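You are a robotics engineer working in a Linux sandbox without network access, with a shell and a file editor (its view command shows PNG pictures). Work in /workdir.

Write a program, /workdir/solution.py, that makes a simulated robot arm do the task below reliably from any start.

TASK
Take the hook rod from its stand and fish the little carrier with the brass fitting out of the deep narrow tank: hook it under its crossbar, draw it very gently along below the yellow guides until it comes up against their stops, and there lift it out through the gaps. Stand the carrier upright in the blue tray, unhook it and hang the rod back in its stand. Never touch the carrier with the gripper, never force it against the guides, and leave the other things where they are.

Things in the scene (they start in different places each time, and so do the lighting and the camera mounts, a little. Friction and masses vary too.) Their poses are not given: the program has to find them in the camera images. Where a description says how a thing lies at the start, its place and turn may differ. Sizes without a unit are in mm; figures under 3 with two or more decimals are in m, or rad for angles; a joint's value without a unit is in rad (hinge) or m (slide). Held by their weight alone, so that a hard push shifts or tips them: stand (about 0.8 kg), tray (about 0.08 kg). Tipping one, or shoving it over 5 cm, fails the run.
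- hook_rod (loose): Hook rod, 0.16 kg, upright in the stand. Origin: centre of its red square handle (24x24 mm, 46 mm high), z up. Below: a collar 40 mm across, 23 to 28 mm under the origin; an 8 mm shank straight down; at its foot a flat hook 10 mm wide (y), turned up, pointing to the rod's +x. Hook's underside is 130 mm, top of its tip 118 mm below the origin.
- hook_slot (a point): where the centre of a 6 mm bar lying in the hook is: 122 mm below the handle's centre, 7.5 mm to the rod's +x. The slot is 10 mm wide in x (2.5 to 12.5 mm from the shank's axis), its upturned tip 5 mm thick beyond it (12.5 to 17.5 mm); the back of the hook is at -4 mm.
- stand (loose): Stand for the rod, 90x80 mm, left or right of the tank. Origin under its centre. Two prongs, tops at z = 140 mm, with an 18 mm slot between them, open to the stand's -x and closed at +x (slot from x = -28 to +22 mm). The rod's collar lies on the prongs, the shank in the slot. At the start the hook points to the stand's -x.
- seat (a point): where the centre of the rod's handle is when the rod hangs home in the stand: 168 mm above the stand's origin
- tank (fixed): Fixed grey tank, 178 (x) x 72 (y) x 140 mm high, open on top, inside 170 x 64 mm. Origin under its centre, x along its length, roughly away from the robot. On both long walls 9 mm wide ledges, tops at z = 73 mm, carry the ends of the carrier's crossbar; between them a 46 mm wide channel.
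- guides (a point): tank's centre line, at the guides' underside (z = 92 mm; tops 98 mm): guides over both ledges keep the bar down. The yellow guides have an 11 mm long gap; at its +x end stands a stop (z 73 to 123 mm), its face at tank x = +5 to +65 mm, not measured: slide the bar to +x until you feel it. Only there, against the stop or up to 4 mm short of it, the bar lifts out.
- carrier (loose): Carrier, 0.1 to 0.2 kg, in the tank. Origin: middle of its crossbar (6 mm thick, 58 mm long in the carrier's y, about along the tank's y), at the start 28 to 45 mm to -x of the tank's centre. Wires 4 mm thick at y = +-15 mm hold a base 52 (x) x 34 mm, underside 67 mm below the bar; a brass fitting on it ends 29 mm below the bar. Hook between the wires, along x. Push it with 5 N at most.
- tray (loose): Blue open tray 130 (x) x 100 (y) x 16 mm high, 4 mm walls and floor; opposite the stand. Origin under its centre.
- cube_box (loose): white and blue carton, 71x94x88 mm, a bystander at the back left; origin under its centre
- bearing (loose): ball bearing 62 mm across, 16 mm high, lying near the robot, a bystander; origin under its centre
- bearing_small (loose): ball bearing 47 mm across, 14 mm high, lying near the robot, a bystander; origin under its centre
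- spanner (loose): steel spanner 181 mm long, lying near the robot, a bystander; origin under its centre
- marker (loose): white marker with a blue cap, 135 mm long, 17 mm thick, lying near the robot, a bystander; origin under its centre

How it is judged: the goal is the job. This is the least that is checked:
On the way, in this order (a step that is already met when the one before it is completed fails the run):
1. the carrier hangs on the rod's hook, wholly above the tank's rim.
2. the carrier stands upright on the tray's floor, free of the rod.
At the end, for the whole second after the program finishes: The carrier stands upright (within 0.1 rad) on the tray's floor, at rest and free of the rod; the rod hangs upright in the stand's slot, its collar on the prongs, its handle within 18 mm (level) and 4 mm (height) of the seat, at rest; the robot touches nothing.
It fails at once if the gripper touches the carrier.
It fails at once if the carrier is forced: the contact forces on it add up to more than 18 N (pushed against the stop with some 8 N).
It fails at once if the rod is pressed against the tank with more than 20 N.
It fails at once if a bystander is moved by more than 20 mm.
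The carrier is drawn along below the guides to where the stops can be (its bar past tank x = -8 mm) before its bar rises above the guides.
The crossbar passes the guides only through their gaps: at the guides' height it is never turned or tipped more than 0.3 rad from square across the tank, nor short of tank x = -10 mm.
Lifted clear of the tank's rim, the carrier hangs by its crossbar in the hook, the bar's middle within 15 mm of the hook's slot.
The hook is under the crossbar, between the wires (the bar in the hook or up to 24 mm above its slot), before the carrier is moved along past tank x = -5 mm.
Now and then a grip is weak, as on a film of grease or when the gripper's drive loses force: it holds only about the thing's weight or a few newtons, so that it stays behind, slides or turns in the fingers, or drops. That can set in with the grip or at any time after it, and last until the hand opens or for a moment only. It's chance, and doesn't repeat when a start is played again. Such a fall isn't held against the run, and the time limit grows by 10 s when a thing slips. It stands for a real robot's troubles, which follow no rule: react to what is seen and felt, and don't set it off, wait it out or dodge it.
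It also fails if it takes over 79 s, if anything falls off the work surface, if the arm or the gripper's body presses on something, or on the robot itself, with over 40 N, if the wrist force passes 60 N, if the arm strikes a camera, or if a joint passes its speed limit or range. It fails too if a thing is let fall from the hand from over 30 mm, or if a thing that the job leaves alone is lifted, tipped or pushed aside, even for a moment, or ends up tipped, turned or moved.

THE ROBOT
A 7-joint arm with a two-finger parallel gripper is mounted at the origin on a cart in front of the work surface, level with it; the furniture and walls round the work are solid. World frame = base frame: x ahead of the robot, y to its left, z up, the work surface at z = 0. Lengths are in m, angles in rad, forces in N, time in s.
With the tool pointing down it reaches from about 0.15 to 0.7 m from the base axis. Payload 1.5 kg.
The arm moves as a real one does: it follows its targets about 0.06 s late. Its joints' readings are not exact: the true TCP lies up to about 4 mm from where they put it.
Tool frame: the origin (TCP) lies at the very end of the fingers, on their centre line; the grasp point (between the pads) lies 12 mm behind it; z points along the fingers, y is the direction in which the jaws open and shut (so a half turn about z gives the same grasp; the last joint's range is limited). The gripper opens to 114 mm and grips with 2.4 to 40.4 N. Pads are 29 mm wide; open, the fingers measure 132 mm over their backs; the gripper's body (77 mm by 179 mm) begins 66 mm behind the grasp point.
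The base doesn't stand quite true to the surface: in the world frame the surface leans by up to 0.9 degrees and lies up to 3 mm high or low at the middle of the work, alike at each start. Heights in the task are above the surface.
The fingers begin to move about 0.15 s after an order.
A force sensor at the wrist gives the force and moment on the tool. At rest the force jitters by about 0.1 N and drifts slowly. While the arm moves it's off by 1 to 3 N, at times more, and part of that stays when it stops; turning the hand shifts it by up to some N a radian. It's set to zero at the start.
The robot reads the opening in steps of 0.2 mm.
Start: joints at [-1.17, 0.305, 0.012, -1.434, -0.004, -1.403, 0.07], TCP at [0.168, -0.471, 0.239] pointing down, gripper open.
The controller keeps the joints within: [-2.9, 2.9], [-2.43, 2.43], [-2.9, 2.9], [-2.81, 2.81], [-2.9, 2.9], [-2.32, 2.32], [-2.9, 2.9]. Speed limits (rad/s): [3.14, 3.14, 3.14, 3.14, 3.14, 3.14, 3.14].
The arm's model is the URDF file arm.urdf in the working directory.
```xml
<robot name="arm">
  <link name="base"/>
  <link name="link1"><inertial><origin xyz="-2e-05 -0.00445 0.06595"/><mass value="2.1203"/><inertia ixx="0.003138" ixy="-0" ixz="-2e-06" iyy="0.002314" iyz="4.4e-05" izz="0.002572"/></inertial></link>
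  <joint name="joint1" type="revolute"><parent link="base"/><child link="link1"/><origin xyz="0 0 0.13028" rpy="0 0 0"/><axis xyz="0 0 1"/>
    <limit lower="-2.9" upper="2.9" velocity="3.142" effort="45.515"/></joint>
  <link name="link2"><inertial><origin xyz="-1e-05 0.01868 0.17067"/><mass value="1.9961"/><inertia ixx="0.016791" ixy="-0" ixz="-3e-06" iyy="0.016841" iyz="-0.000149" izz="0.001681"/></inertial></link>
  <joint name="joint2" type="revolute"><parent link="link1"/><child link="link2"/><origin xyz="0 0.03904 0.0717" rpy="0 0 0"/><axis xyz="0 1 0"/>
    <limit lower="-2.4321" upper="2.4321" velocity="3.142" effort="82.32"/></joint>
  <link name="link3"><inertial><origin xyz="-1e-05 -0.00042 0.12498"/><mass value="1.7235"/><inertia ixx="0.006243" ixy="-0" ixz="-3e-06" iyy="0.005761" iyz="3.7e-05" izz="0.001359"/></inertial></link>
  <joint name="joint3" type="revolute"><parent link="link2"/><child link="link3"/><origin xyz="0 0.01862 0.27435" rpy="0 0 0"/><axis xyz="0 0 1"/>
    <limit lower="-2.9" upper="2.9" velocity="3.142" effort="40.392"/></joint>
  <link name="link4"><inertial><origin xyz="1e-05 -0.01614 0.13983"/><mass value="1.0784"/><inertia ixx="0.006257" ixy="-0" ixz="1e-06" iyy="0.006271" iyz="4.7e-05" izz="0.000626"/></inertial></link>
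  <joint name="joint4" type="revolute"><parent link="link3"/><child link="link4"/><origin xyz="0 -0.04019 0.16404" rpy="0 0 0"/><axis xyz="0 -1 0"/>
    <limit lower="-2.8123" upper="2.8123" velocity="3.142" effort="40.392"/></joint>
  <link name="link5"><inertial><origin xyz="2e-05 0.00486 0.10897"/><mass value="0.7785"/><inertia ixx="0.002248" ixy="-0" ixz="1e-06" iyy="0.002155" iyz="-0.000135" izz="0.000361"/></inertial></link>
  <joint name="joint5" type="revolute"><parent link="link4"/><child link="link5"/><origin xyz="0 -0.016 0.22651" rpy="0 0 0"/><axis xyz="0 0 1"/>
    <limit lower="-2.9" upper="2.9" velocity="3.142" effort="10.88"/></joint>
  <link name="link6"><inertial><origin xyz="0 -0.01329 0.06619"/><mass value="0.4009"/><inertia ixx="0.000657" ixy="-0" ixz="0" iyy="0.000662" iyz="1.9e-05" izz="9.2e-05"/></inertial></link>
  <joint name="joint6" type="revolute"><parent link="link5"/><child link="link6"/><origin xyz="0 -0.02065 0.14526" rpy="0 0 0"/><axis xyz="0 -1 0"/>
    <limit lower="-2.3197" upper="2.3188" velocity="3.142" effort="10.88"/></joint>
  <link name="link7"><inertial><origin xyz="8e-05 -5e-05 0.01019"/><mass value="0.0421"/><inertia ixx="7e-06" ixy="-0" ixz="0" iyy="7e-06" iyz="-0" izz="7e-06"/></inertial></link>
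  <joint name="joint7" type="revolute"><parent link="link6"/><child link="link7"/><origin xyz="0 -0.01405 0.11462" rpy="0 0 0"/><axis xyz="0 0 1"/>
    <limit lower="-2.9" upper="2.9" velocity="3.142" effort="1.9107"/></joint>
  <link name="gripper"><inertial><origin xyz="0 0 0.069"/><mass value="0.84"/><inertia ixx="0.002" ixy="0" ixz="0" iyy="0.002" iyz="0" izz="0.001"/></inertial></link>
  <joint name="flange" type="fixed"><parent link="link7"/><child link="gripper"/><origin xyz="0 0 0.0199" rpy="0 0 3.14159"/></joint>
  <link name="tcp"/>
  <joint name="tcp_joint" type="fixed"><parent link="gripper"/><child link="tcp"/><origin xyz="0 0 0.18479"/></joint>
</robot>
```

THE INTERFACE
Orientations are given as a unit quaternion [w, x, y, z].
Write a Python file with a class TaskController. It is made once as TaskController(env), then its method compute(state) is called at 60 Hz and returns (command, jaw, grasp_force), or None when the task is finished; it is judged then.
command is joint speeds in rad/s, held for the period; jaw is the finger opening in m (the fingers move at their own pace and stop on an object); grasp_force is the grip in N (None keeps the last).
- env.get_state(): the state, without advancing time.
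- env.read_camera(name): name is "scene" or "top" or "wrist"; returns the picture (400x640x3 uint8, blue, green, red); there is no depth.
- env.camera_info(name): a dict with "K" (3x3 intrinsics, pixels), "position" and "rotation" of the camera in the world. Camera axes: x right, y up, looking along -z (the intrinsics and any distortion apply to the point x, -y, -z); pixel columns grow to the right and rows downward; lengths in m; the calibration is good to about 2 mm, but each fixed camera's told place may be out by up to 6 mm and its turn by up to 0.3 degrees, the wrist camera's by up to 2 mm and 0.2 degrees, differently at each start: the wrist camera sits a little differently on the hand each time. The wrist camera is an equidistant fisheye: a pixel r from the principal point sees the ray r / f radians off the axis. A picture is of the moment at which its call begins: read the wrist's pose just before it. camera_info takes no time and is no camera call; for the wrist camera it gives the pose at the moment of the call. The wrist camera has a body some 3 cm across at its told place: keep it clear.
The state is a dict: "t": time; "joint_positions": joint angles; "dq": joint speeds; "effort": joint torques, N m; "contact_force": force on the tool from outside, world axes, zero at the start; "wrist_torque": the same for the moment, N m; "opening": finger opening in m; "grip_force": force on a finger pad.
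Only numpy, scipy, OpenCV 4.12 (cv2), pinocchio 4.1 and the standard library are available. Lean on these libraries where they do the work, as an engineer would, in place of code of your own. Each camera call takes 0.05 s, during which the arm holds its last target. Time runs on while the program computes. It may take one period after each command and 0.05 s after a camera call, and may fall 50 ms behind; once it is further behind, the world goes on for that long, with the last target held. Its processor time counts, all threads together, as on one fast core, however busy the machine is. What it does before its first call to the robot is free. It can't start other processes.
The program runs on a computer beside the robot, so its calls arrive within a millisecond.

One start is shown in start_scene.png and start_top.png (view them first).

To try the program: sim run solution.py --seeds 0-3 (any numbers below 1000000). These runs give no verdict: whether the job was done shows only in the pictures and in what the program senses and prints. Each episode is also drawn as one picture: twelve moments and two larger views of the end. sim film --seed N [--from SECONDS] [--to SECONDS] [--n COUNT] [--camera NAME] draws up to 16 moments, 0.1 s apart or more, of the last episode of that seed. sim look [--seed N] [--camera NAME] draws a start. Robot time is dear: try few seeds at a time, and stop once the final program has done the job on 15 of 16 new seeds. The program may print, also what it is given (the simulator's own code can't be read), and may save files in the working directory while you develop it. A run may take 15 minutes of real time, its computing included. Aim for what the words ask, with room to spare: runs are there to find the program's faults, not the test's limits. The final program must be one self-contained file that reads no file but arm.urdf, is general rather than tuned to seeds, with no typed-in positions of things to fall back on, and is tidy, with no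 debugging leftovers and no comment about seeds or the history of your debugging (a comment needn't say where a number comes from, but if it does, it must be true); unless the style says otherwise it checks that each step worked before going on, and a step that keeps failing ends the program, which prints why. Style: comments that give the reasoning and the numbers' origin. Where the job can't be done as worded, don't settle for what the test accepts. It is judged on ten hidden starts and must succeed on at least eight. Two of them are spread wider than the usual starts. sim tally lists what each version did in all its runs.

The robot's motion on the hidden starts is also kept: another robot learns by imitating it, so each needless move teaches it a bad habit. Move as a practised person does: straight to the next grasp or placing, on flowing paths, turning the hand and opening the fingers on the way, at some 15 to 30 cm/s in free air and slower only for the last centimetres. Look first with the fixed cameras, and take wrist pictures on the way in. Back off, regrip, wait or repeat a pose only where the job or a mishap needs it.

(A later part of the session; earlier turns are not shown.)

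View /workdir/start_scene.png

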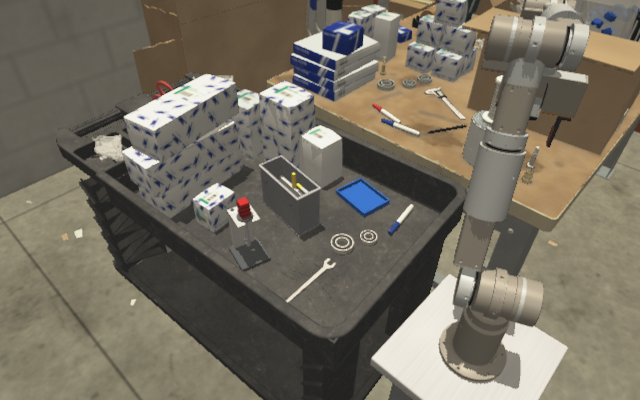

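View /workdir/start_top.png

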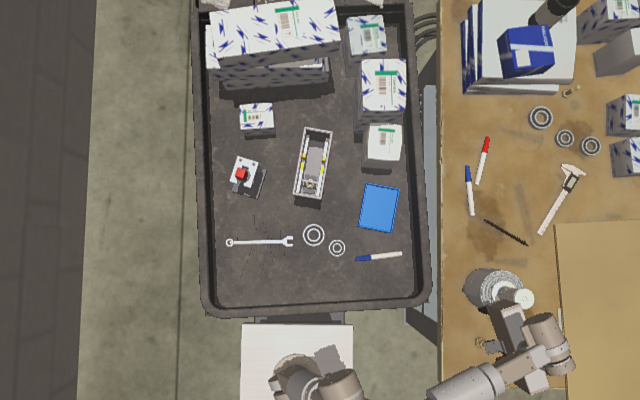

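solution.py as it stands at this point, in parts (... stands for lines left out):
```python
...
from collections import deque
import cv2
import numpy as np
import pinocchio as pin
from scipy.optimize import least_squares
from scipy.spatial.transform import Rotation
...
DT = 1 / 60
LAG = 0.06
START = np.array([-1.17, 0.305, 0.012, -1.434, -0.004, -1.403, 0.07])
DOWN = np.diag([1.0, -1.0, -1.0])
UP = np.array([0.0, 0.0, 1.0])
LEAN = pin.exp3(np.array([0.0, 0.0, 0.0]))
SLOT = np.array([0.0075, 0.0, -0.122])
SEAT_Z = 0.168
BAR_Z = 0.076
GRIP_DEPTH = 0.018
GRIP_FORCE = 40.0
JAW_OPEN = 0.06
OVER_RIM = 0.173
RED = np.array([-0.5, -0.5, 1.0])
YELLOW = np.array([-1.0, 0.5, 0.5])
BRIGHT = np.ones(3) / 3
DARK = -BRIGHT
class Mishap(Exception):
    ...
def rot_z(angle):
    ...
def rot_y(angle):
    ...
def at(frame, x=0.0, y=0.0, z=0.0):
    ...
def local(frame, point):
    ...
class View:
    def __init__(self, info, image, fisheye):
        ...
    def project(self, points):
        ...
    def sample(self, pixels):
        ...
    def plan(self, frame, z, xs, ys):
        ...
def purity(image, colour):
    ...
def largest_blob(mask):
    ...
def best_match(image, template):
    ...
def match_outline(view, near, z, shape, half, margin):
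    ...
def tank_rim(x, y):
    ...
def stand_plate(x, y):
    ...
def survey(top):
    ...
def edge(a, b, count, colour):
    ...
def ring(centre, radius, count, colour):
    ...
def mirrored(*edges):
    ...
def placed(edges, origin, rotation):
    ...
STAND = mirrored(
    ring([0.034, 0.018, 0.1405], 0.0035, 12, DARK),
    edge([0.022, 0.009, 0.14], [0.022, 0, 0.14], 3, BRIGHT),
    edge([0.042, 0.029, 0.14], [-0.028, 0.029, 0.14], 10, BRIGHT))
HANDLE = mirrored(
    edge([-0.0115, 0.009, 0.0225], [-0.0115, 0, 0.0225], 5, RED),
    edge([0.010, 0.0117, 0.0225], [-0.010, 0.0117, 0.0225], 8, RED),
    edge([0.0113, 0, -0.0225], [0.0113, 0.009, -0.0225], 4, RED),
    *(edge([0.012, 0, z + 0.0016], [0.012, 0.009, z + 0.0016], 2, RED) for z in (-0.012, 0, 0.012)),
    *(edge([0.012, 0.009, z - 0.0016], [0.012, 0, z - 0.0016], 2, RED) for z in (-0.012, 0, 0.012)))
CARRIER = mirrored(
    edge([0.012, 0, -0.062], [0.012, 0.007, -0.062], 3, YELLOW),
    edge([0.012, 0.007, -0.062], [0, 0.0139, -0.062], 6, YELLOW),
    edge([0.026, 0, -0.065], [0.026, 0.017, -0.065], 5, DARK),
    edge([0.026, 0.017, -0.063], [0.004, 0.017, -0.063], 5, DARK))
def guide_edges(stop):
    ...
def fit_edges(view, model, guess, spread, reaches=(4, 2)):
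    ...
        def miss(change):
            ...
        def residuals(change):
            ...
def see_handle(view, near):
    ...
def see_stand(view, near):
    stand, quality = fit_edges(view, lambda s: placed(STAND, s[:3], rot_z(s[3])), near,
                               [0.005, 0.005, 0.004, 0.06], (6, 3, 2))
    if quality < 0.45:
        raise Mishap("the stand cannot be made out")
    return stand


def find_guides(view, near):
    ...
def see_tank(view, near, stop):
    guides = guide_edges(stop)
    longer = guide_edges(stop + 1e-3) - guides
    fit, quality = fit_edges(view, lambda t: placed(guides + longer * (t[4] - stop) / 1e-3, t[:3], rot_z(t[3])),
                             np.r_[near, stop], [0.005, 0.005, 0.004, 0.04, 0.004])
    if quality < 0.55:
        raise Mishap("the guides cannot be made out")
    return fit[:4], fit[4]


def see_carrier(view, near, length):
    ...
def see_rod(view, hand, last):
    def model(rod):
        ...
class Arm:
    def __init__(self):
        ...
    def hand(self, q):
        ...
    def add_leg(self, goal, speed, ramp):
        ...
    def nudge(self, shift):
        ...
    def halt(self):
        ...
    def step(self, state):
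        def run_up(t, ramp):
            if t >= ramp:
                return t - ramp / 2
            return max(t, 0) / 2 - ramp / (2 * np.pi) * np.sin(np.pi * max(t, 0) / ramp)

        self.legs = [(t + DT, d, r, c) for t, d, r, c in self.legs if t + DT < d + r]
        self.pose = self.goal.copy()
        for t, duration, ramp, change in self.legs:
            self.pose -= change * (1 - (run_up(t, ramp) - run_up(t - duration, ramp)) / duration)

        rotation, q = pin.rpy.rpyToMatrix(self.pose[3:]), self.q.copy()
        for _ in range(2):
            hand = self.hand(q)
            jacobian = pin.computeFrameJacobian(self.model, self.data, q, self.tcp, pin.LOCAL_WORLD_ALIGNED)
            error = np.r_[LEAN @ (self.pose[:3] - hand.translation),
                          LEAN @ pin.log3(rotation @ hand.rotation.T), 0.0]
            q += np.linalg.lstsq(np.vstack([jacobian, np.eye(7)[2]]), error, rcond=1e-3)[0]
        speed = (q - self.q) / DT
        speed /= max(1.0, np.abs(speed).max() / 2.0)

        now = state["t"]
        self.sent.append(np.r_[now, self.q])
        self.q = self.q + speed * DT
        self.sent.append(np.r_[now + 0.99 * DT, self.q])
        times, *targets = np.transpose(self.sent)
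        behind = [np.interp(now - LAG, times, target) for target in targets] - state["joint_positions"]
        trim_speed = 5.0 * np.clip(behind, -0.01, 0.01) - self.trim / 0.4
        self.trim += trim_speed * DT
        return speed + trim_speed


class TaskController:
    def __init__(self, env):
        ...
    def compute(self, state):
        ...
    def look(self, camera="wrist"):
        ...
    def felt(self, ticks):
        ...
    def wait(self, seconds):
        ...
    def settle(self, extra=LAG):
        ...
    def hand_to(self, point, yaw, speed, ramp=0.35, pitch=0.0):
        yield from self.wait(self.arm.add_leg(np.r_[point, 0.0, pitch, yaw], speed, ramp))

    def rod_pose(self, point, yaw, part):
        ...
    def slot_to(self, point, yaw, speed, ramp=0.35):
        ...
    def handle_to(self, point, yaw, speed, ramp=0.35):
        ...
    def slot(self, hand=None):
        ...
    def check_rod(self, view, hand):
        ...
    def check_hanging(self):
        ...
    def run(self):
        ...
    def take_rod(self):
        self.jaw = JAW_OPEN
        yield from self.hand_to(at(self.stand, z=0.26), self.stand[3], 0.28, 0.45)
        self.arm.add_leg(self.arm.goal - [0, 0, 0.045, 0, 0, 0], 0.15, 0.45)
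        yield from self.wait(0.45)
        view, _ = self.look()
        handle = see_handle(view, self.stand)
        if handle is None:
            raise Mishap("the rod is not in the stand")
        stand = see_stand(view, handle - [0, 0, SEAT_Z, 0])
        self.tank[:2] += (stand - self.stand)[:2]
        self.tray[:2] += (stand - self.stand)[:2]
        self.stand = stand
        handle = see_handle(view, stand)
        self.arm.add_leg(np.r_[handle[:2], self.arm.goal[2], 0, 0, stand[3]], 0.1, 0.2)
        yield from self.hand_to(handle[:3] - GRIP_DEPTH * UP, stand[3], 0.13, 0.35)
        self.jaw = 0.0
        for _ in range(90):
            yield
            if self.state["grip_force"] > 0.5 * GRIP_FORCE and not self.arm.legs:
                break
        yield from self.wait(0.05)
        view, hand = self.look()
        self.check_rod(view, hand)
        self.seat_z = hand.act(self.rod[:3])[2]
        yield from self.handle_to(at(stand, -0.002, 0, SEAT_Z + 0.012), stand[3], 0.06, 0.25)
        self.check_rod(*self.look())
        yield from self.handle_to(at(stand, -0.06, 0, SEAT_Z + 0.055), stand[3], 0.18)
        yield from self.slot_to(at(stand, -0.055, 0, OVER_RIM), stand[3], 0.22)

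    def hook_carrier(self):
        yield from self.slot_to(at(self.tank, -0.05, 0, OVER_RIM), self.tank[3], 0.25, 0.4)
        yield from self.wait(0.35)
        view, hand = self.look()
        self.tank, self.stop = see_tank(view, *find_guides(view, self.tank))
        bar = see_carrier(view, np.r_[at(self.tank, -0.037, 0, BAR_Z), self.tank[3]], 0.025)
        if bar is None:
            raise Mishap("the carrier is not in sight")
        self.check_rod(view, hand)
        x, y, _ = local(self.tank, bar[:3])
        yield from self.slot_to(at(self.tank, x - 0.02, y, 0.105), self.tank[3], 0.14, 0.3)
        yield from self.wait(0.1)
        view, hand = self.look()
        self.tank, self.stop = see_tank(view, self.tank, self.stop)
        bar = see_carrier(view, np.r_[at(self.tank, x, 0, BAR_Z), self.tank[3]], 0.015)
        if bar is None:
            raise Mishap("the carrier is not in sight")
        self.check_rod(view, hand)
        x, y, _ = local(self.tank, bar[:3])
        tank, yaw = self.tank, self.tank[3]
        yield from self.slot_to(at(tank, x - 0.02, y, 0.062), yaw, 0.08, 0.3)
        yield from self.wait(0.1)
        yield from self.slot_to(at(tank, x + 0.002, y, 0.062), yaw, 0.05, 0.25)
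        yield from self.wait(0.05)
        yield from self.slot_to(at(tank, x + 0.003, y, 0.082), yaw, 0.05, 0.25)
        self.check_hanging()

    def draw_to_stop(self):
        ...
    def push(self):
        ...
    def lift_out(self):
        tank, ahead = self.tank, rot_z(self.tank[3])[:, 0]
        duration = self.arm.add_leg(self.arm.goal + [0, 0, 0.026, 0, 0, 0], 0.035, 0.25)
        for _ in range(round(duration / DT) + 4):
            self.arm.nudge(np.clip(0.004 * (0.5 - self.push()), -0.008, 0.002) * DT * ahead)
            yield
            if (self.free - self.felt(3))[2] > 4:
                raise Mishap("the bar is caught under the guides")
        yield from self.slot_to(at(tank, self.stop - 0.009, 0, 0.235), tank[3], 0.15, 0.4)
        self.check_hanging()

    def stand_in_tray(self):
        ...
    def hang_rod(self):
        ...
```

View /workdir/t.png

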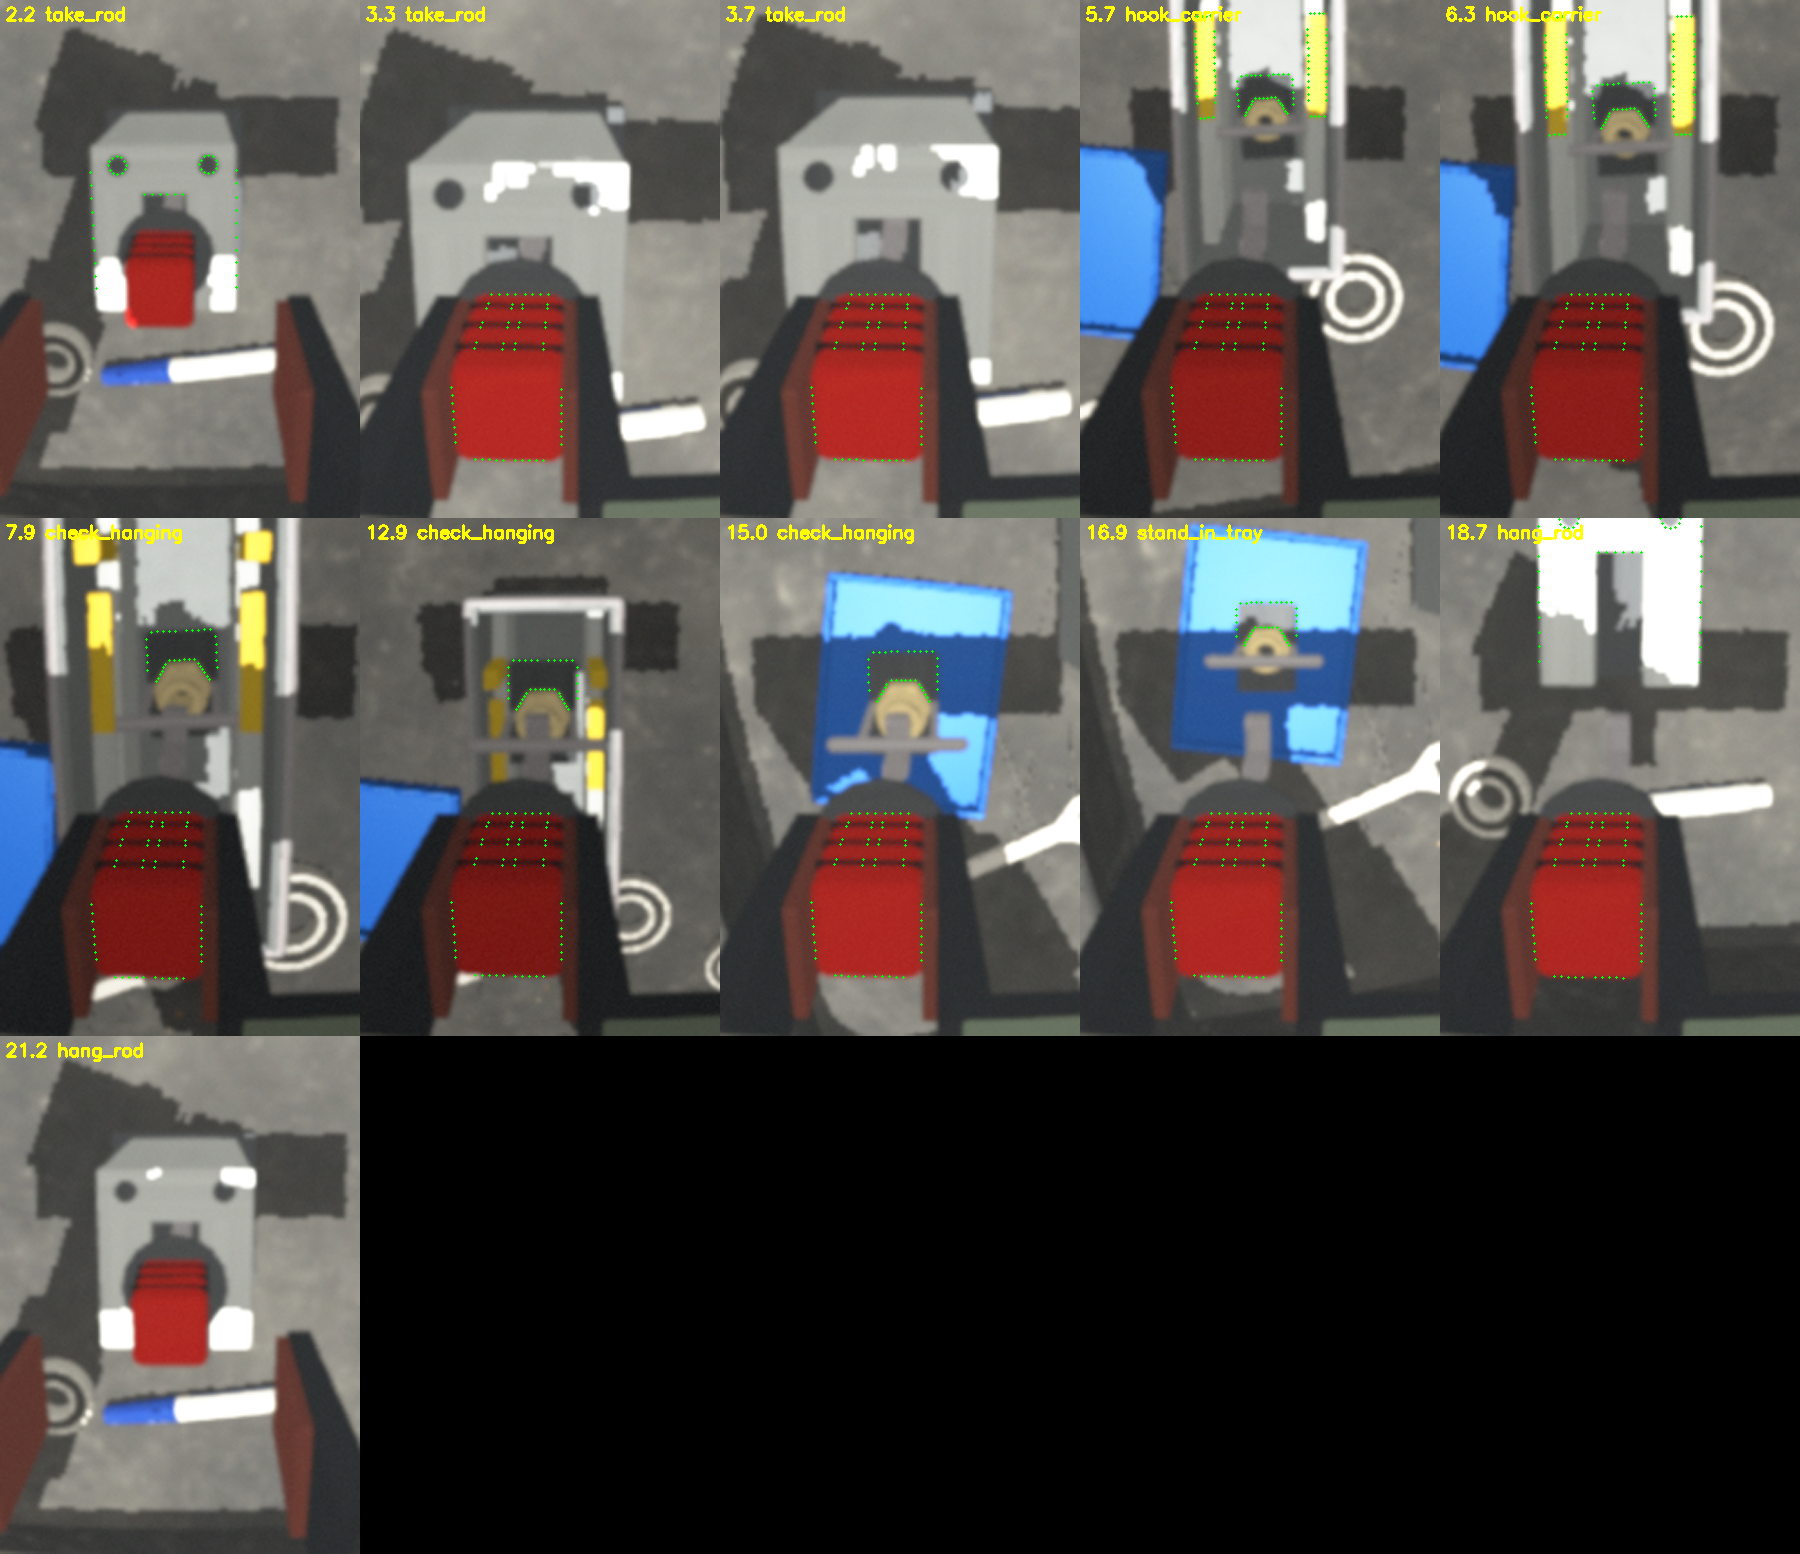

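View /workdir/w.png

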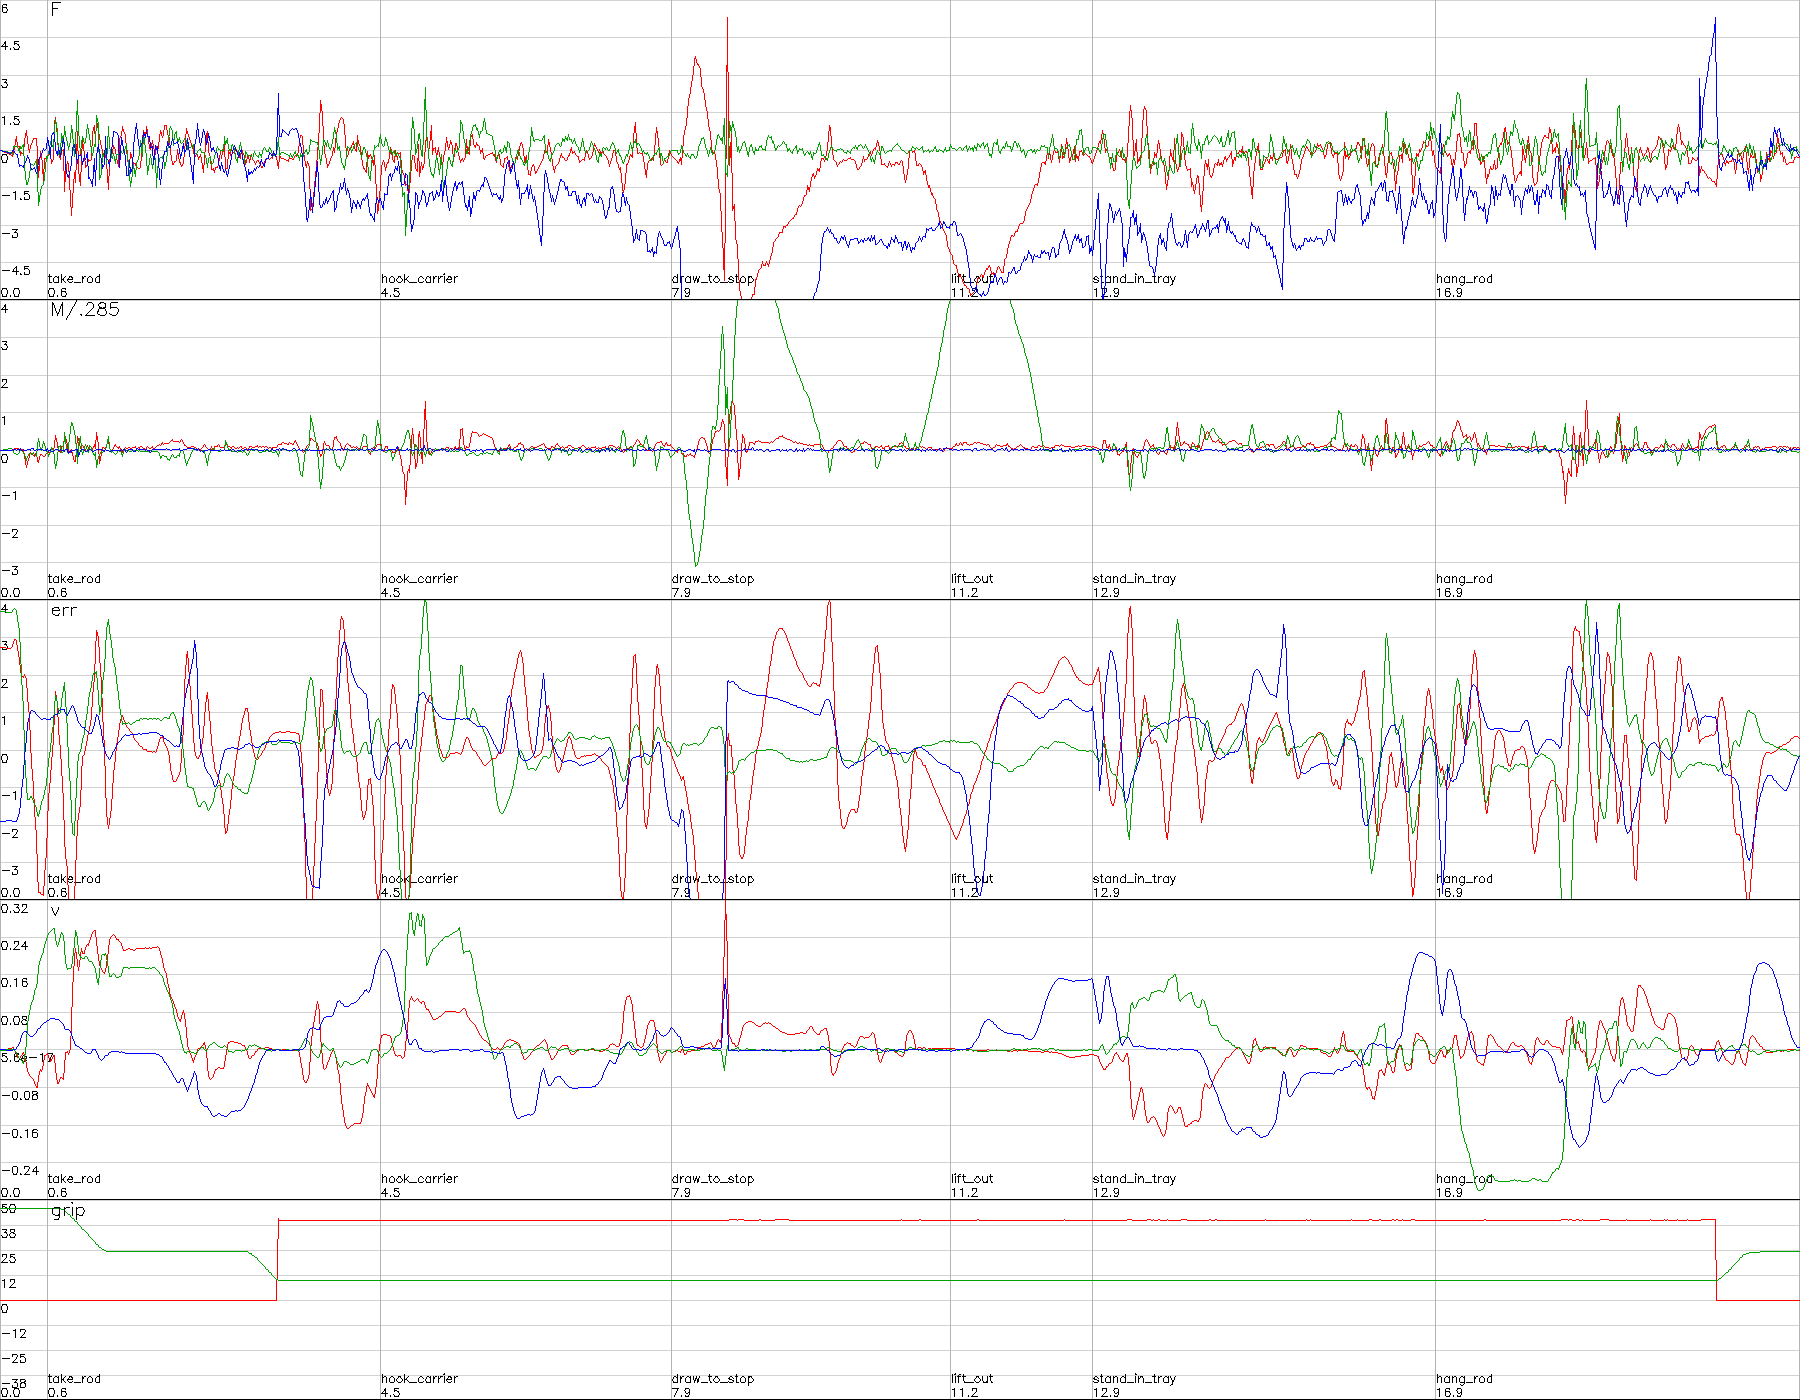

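```bash
cd /workdir; cat > m.py <<'E'
from solution import *
import pickle
np.set_printoptions(precision=4,suppress=True,linewidth=200)
P1=pickle.load(open('data/e1.pkl','rb'))[1];P2=pickle.load(open('data/e2.pkl','rb'))[1]
V=lambda p:View(p[2],p[3],True)
print('stand');r=[]
for p in P1[:2]+P2[:5]+P2[-3:]:
    v=V(p);s,q=fit_edges(v,lambda s:placed(STAND,s[:3],rot_z(s[3])),[.4402,-.1844,0,.066],[.005,.005,.02,.06],(4,2,2));print(p[0],v.p[2].round(3),s,q)
print('handle')
for p in P1[:2]+P2[:3]:
    v=V(p);s,q=fit_edges(v,lambda s:placed(HANDLE,s[:3],rot_z(s[3])),[.4385,-.1852,.167,.06],[.005,.005,.02,.06],(3,2,2));print(p[0],v.p[2].round(3),s,q)
print('tank')
for p in P1[2:4]+P2[5:10]:
    v=V(p);print(p[0],v.p[2].round(3),see_tank(v,np.array([.5374,.0057,.001,-.127]),.043))
# row and column profiles of the handle in the closest picture, and in the hand
for p in (P2[2],P2[16]):
    im=p[3].astype(float)@RED;c=296 if p is P2[2] else 303
    g=np.diff(im[225:320,c-6:c+7].mean(1));ix=[i for i in range(1,len(g)-1) if abs(g[i])>6 and abs(g[i])>=abs(g[i-1]) and abs(g[i])>abs(g[i+1])]
    print([(round(225.5+i+.5*(g[i-1]-g[i+1])/(g[i-1]-2*g[i]+g[i+1]),2),int(g[i])) for i in ix])
E
python3 m.py
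```

```text
stand
stand280 0.447 [ 0.4401 -0.1844 -0.0003  0.0679] 0.9
stand220 0.387 [ 0.4401 -0.1842 -0.0028  0.0641] 0.94
stand 0.424 [ 0.4402 -0.1843 -0.0014  0.0658] 0.9
stand 0.374 [ 0.44   -0.1839 -0.0036  0.0543] 0.92
pre 0.312 [ 0.4402 -0.1841 -0.0043  0.0579] 0.84
grip 0.311 [ 0.4404 -0.1841 -0.0038  0.0578] 0.74
lift 0.327 [ 0.4402 -0.1841 -0.0038  0.0596] 0.78
front 0.339 [ 0.44   -0.1843 -0.0014  0.0596] 0.94
seat 0.311 [ 0.4401 -0.184  -0.0044  0.053 ] 0.76
end 0.381 [ 0.4399 -0.1838 -0.004   0.0553] 0.9
handle
stand280 0.447 [ 0.4361 -0.1857  0.1611  0.056 ] 0.7068965517241379
stand220 0.387 [ 0.436  -0.1858  0.1611  0.036 ] 0.8793103448275862
stand 0.424 [ 0.4366 -0.1859  0.1627  0.0436] 0.8448275862068966
stand 0.374 [ 0.4364 -0.1859  0.162   0.0392] 0.9482758620689655
pre 0.312 [ 0.4363 -0.1858  0.1625  0.0452] 0.9310344827586207
tank
tank250 0.418 (array([ 0.5373,  0.0059,  0.0019, -0.1262]), np.float64(0.04321252691992571))
tank170 0.337 (array([ 0.5375,  0.0058,  0.001 , -0.1281]), np.float64(0.043252860942487564))
tank 0.443 (array([ 0.5377,  0.0057,  0.0025, -0.1259]), np.float64(0.0424762785088157))
tank 0.38 (array([ 0.5375,  0.0056,  0.0014, -0.1258]), np.float64(0.04307983336976246))
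low 0.332 (array([ 0.5375,  0.0057,  0.0006, -0.1275]), np.float64(0.04350110422671043))
under 0.332 (array([ 0.5375,  0.0058,  0.0007, -0.126 ]), np.float64(0.043299514046791214))
hooked 0.351 (array([ 0.5375,  0.0058,  0.0013, -0.1282]), np.float64(0.043210359107640296))
[(np.float64(233.09), 42), (np.float64(236.86), -26), (np.float64(239.43), 30), (np.float64(245.41), -35), (np.float64(247.88), 32), (np.float64(255.35), -33), (np.float64(258.12), 30), (np.float64(308.11), -42)]
[(np.float64(233.23), 48), (np.float64(237.12), -29), (np.float64(239.58), 35), (np.float64(246.0), -28), (np.float64(248.7), 31), (np.float64(256.26), -41), (np.float64(258.67), 44), (np.float64(308.78), -43)]
```

```bash
cd /workdir; python3 - <<'E'
s=open('solution.py').read()
def rep(a,b):
    global s
    assert a in s,a
    s=s.replace(a,b)
rep("[0.005, 0.005, 0.004, 0.06], (6, 3, 2))","[0.005, 0.005, 1e-4, 0.06], (6, 3, 2))")
rep("[0.005, 0.005, 0.004, 0.04, 0.004])","[0.005, 0.005, 1e-4, 0.04, 0.004])")
rep("""        self.tank[:2] += (stand""","""        handle, _ = fit_edges(view, lambda h: placed(HANDLE, h[:3], rot_z(h[3])), np.r_[see_handle(view, stand)[:3], stand[3]], [0.004, 0.004, 0.004, 0.03], (3, 2))
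        stand = see_stand(view, np.r_[stand[:2], handle[2] - SEAT_Z, stand[3]])
        self.tank[:2] += (stand""")
rep("""        handle = see_handle(view, stand)
        self.arm""","        self.arm")
rep("""        self.seat_z = hand.act(self.rod[:3])[2]
""","""        self.seat_z = hand.act(self.rod[:3])[2]
        stand[2] = self.tank[2] = self.seat_z - SEAT_Z
""")
s=s.replace("0.082)","0.080)")
rep("5.0 * np.clip(behind","0.0 * np.clip(behind")
rep("""        self.check_hanging()

    def draw""","""        yield from self.wait(0.25)
        if abs(self.check_hanging()[0]) > 0.006:
            raise Mishap("the bar is not in the slot")

    def draw""")
rep("np.r_[point, 0.0, pitch, yaw], speed","np.r_[point, 0.0, pitch, yaw], speed")
open('solution.py','w').write(s)
E
cat > runs.sh <<'E'
python3 mkdev.py $2; sim run dev.py --seeds $1 > out.txt; cat out.txt
python3 - <<'P'
import re,os
for m in re.finditer(r'seed (\d+): (?:(?!seed \d+:).)*?(r\d{5})',open('out.txt').read(),re.S):os.replace(f'data/{m[2]}.pkl',f'data/s{m[1]}.pkl')
P
E
bash runs.sh 3-6; for i in 4 5 6 3; do python3 show.py s$i; done
```

View /workdir/w.png

```text
seed 3: ran (22.36 s, 0.06 s of it while the program computed)
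  peaks (forces smoothed over 0.04 s; joint_speed as a share of its limit): {'wrist_N': 5.14, 'joint_speed': 0.28}
  printed:
    r82511
seed 4: ran (14.2 s, 0.07 s of it while the program computed)
  peaks (forces smoothed over 0.04 s; joint_speed as a share of its limit): {'wrist_N': 3.42, 'joint_speed': 0.37}
  printed:
    Gave up: no stop was felt
    r87705
seed 5: ran (7.97 s, 0.07 s of it while the program computed)
  peaks (forces smoothed over 0.04 s; joint_speed as a share of its limit): {'wrist_N': 2.94, 'joint_speed': 0.23}
  printed:
    Gave up: the guides cannot be made out
    r70099
seed 6: ran (18.31 s, 0.06 s of it while the program computed)
  peaks (forces smoothed over 0.04 s; joint_speed as a share of its limit): {'wrist_N': 5.19, 'joint_speed': 0.28}
  printed:
    Gave up: the carrier does not stand in the tray
    r78118
seed 3 drawn, picture: /workdir/pics/film_15_3.png
seed 4 drawn, picture: /workdir/pics/film_15_4.png
seed 5 drawn, picture: /workdir/pics/film_15_5.png
seed 6 drawn, picture: /workdir/pics/film_15_6.png
4 run
3.12 see_stand [ 0.5662  0.0562 -0.     -0.2893] 1.0
3.12 take_rod [ 0.5602  0.0596  0.1594 -0.297 ] 0.53
3.12 see_stand [ 0.565   0.057  -0.0086 -0.2891] 0.82
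4.17 see_rod [ 0.0019 -0.0009  0.0229 -0.0556] 0.62
4.47 see_rod [ 0.0018 -0.0009  0.0228 -0.0575] 0.64
6.37 see_tank [ 0.6319 -0.083  -0.0035  0.2863  0.0593] 0.96
6.37 see_carrier [ 0.6032 -0.0901  0.2752] 1.0
6.37 see_rod [ 0.0021 -0.0009  0.0232 -0.0548] 0.62
7.00 see_tank [ 0.632  -0.0832 -0.0034  0.286   0.0596] 0.85
7.00 see_carrier [ 0.6033 -0.0903  0.269 ] 1.0
7.00 see_rod [ 0.0025 -0.0011  0.0243 -0.0528] 0.62
8.80 see_rod [ 0.0018 -0.0009  0.0228 -0.0566] 0.64
8.80 see_carrier [ 0.6031 -0.0899  0.2848] 1.0
8.80 hanging [-0.0024  0.0001  0.    ]
[(0.0, ''), (0.57, 'take_rod'), (5.27, 'hook_carrier'), (8.8, 'draw_to_stop'), (12.8, '')]
2.35 see_stand [ 0.5097 -0.2394 -0.     -0.1454] 0.84
2.35 take_rod [ 0.5126 -0.2394  0.161  -0.167 ] 0.71
2.35 see_stand [ 0.5087 -0.2388 -0.007  -0.1488] 0.96
3.52 see_rod [-0.0008 -0.0008  0.0174  0.0046] 1.0
3.82 see_rod [-0.0009 -0.0007  0.0172  0.0017] 1.0
5.88 see_tank [ 0.6307 -0.0369 -0.0074 -0.0639  0.0339] 0.85
5.88 see_carrier [ 0.5901 -0.0326 -0.0551] 1.0
5.88 see_rod [-0.001  -0.0007  0.0168  0.0023] 1.0
6.52 see_tank [ 0.6306 -0.037  -0.0074 -0.0648  0.0344] 0.54
[(0.0, ''), (0.57, 'take_rod'), (4.62, 'hook_carrier'), (6.52, '')]
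3.14 see_stand [ 0.4763  0.1392  0.     -0.0839] 0.94
3.14 take_rod [ 0.4723  0.1372  0.1642 -0.1522] 0.84
3.14 see_stand [ 0.4757  0.1391 -0.0038 -0.078 ] 0.74
4.29 see_rod [ 0.0012 -0.0011  0.0216  0.0119] 0.88
4.59 see_rod [ 0.0012 -0.001   0.0216  0.0095] 0.93
6.42 see_tank [ 0.5738 -0.0038  0.0002 -0.2711  0.0163] 1.0
6.42 see_carrier [ 0.532   0.0082 -0.2572] 1.0
6.42 see_rod [ 0.0013 -0.001   0.0217  0.0144] 0.93
7.08 see_tank [ 0.574  -0.004   0.0002 -0.2697  0.0165] 0.94
7.08 see_carrier [ 0.532   0.008  -0.2551] 1.0
7.08 see_rod [ 0.0012 -0.001   0.0216  0.0134] 0.91
8.86 see_rod [ 0.0011 -0.001   0.0212  0.0144] 0.88
8.86 see_carrier [ 0.5336  0.0078 -0.2825] 1.0
8.86 hanging [-0.0005  0.0006  0.    ]
12.82 see_rod [ 0.0013 -0.0009  0.0213  0.0182] 0.91
12.82 see_carrier [ 0.5833 -0.007  -0.2681] 0.89
12.82 hanging [-0.0008  0.0004  0.    ]
14.99 see_rod [ 0.0014 -0.001   0.0219  0.0194] 0.9
14.99 see_carrier [ 0.4893 -0.1711 -0.3076] 0.97
14.99 hanging [ 0.0033 -0.0016  0.    ]
16.86 see_rod [ 0.0013 -0.001   0.0217  0.0188] 0.93
[(0.0, ''), (0.56, 'take_rod'), (5.39, 'hook_carrier'), (8.86, 'draw_to_stop'), (11.14, 'lift_out'), (12.82, 'stand_in_tray'), (16.86, '')]
2.21 see_stand [ 0.4406 -0.1846  0.      0.0654] 0.98
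2.21 take_rod [ 0.4364 -0.1857  0.162   0.0448] 0.88
2.21 see_stand [ 0.4395 -0.1841 -0.0059  0.0638] 0.88
3.38 see_rod [-0.0004 -0.0004  0.018   0.001 ] 1.0
3.67 see_rod [-0.0004 -0.0004  0.018   0.0008] 1.0
5.72 see_tank [ 0.5359  0.0068 -0.0056 -0.1348  0.0437] 0.65
5.72 see_carrier [ 0.508  0.011 -0.103] 1.0
5.72 see_rod [-0.0005 -0.0004  0.0178 -0.0001] 1.0
6.36 see_tank [ 0.5363  0.0067 -0.0056 -0.1266  0.0438] 0.67
6.36 see_carrier [ 0.5084  0.0107 -0.1058] 0.89
6.36 see_rod [-0.0005 -0.0004  0.0179  0.0002] 1.0
8.14 see_rod [-0.0005 -0.0004  0.0178  0.0013] 1.0
8.14 see_carrier [ 0.509   0.0104 -0.1257] 1.0
8.14 hanging [-0.0017 -0.0002  0.    ]
12.61 see_rod [-0.0004 -0.0004  0.0178 -0.0043] 1.0
12.61 see_carrier [ 0.5733  0.002  -0.1241] 1.0
12.61 hanging [-0.0019  0.0005  0.    ]
14.78 see_rod [-0.0005 -0.0004  0.0178  0.0006] 1.0
14.78 see_carrier [ 0.4409  0.1434 -0.1091] 1.0
14.78 hanging [-0.0009  0.0008  0.    ]
16.62 see_rod [-0.0001 -0.0005  0.0188  0.0016] 1.0
16.62 see_carrier [ 0.4412  0.1431 -0.1268] 0.87
18.44 see_rod [-0.0001 -0.0005  0.0187  0.001 ] 1.0
18.44 see_stand [ 0.4398 -0.1835 -0.0056  0.0597] 0.7
[(0.0, ''), (0.56, 'take_rod'), (4.47, 'hook_carrier'), (8.14, 'draw_to_stop'), (10.93, 'lift_out'), (12.61, 'stand_in_tray'), (16.62, 'hang_rod'), (20.91, '')]
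```

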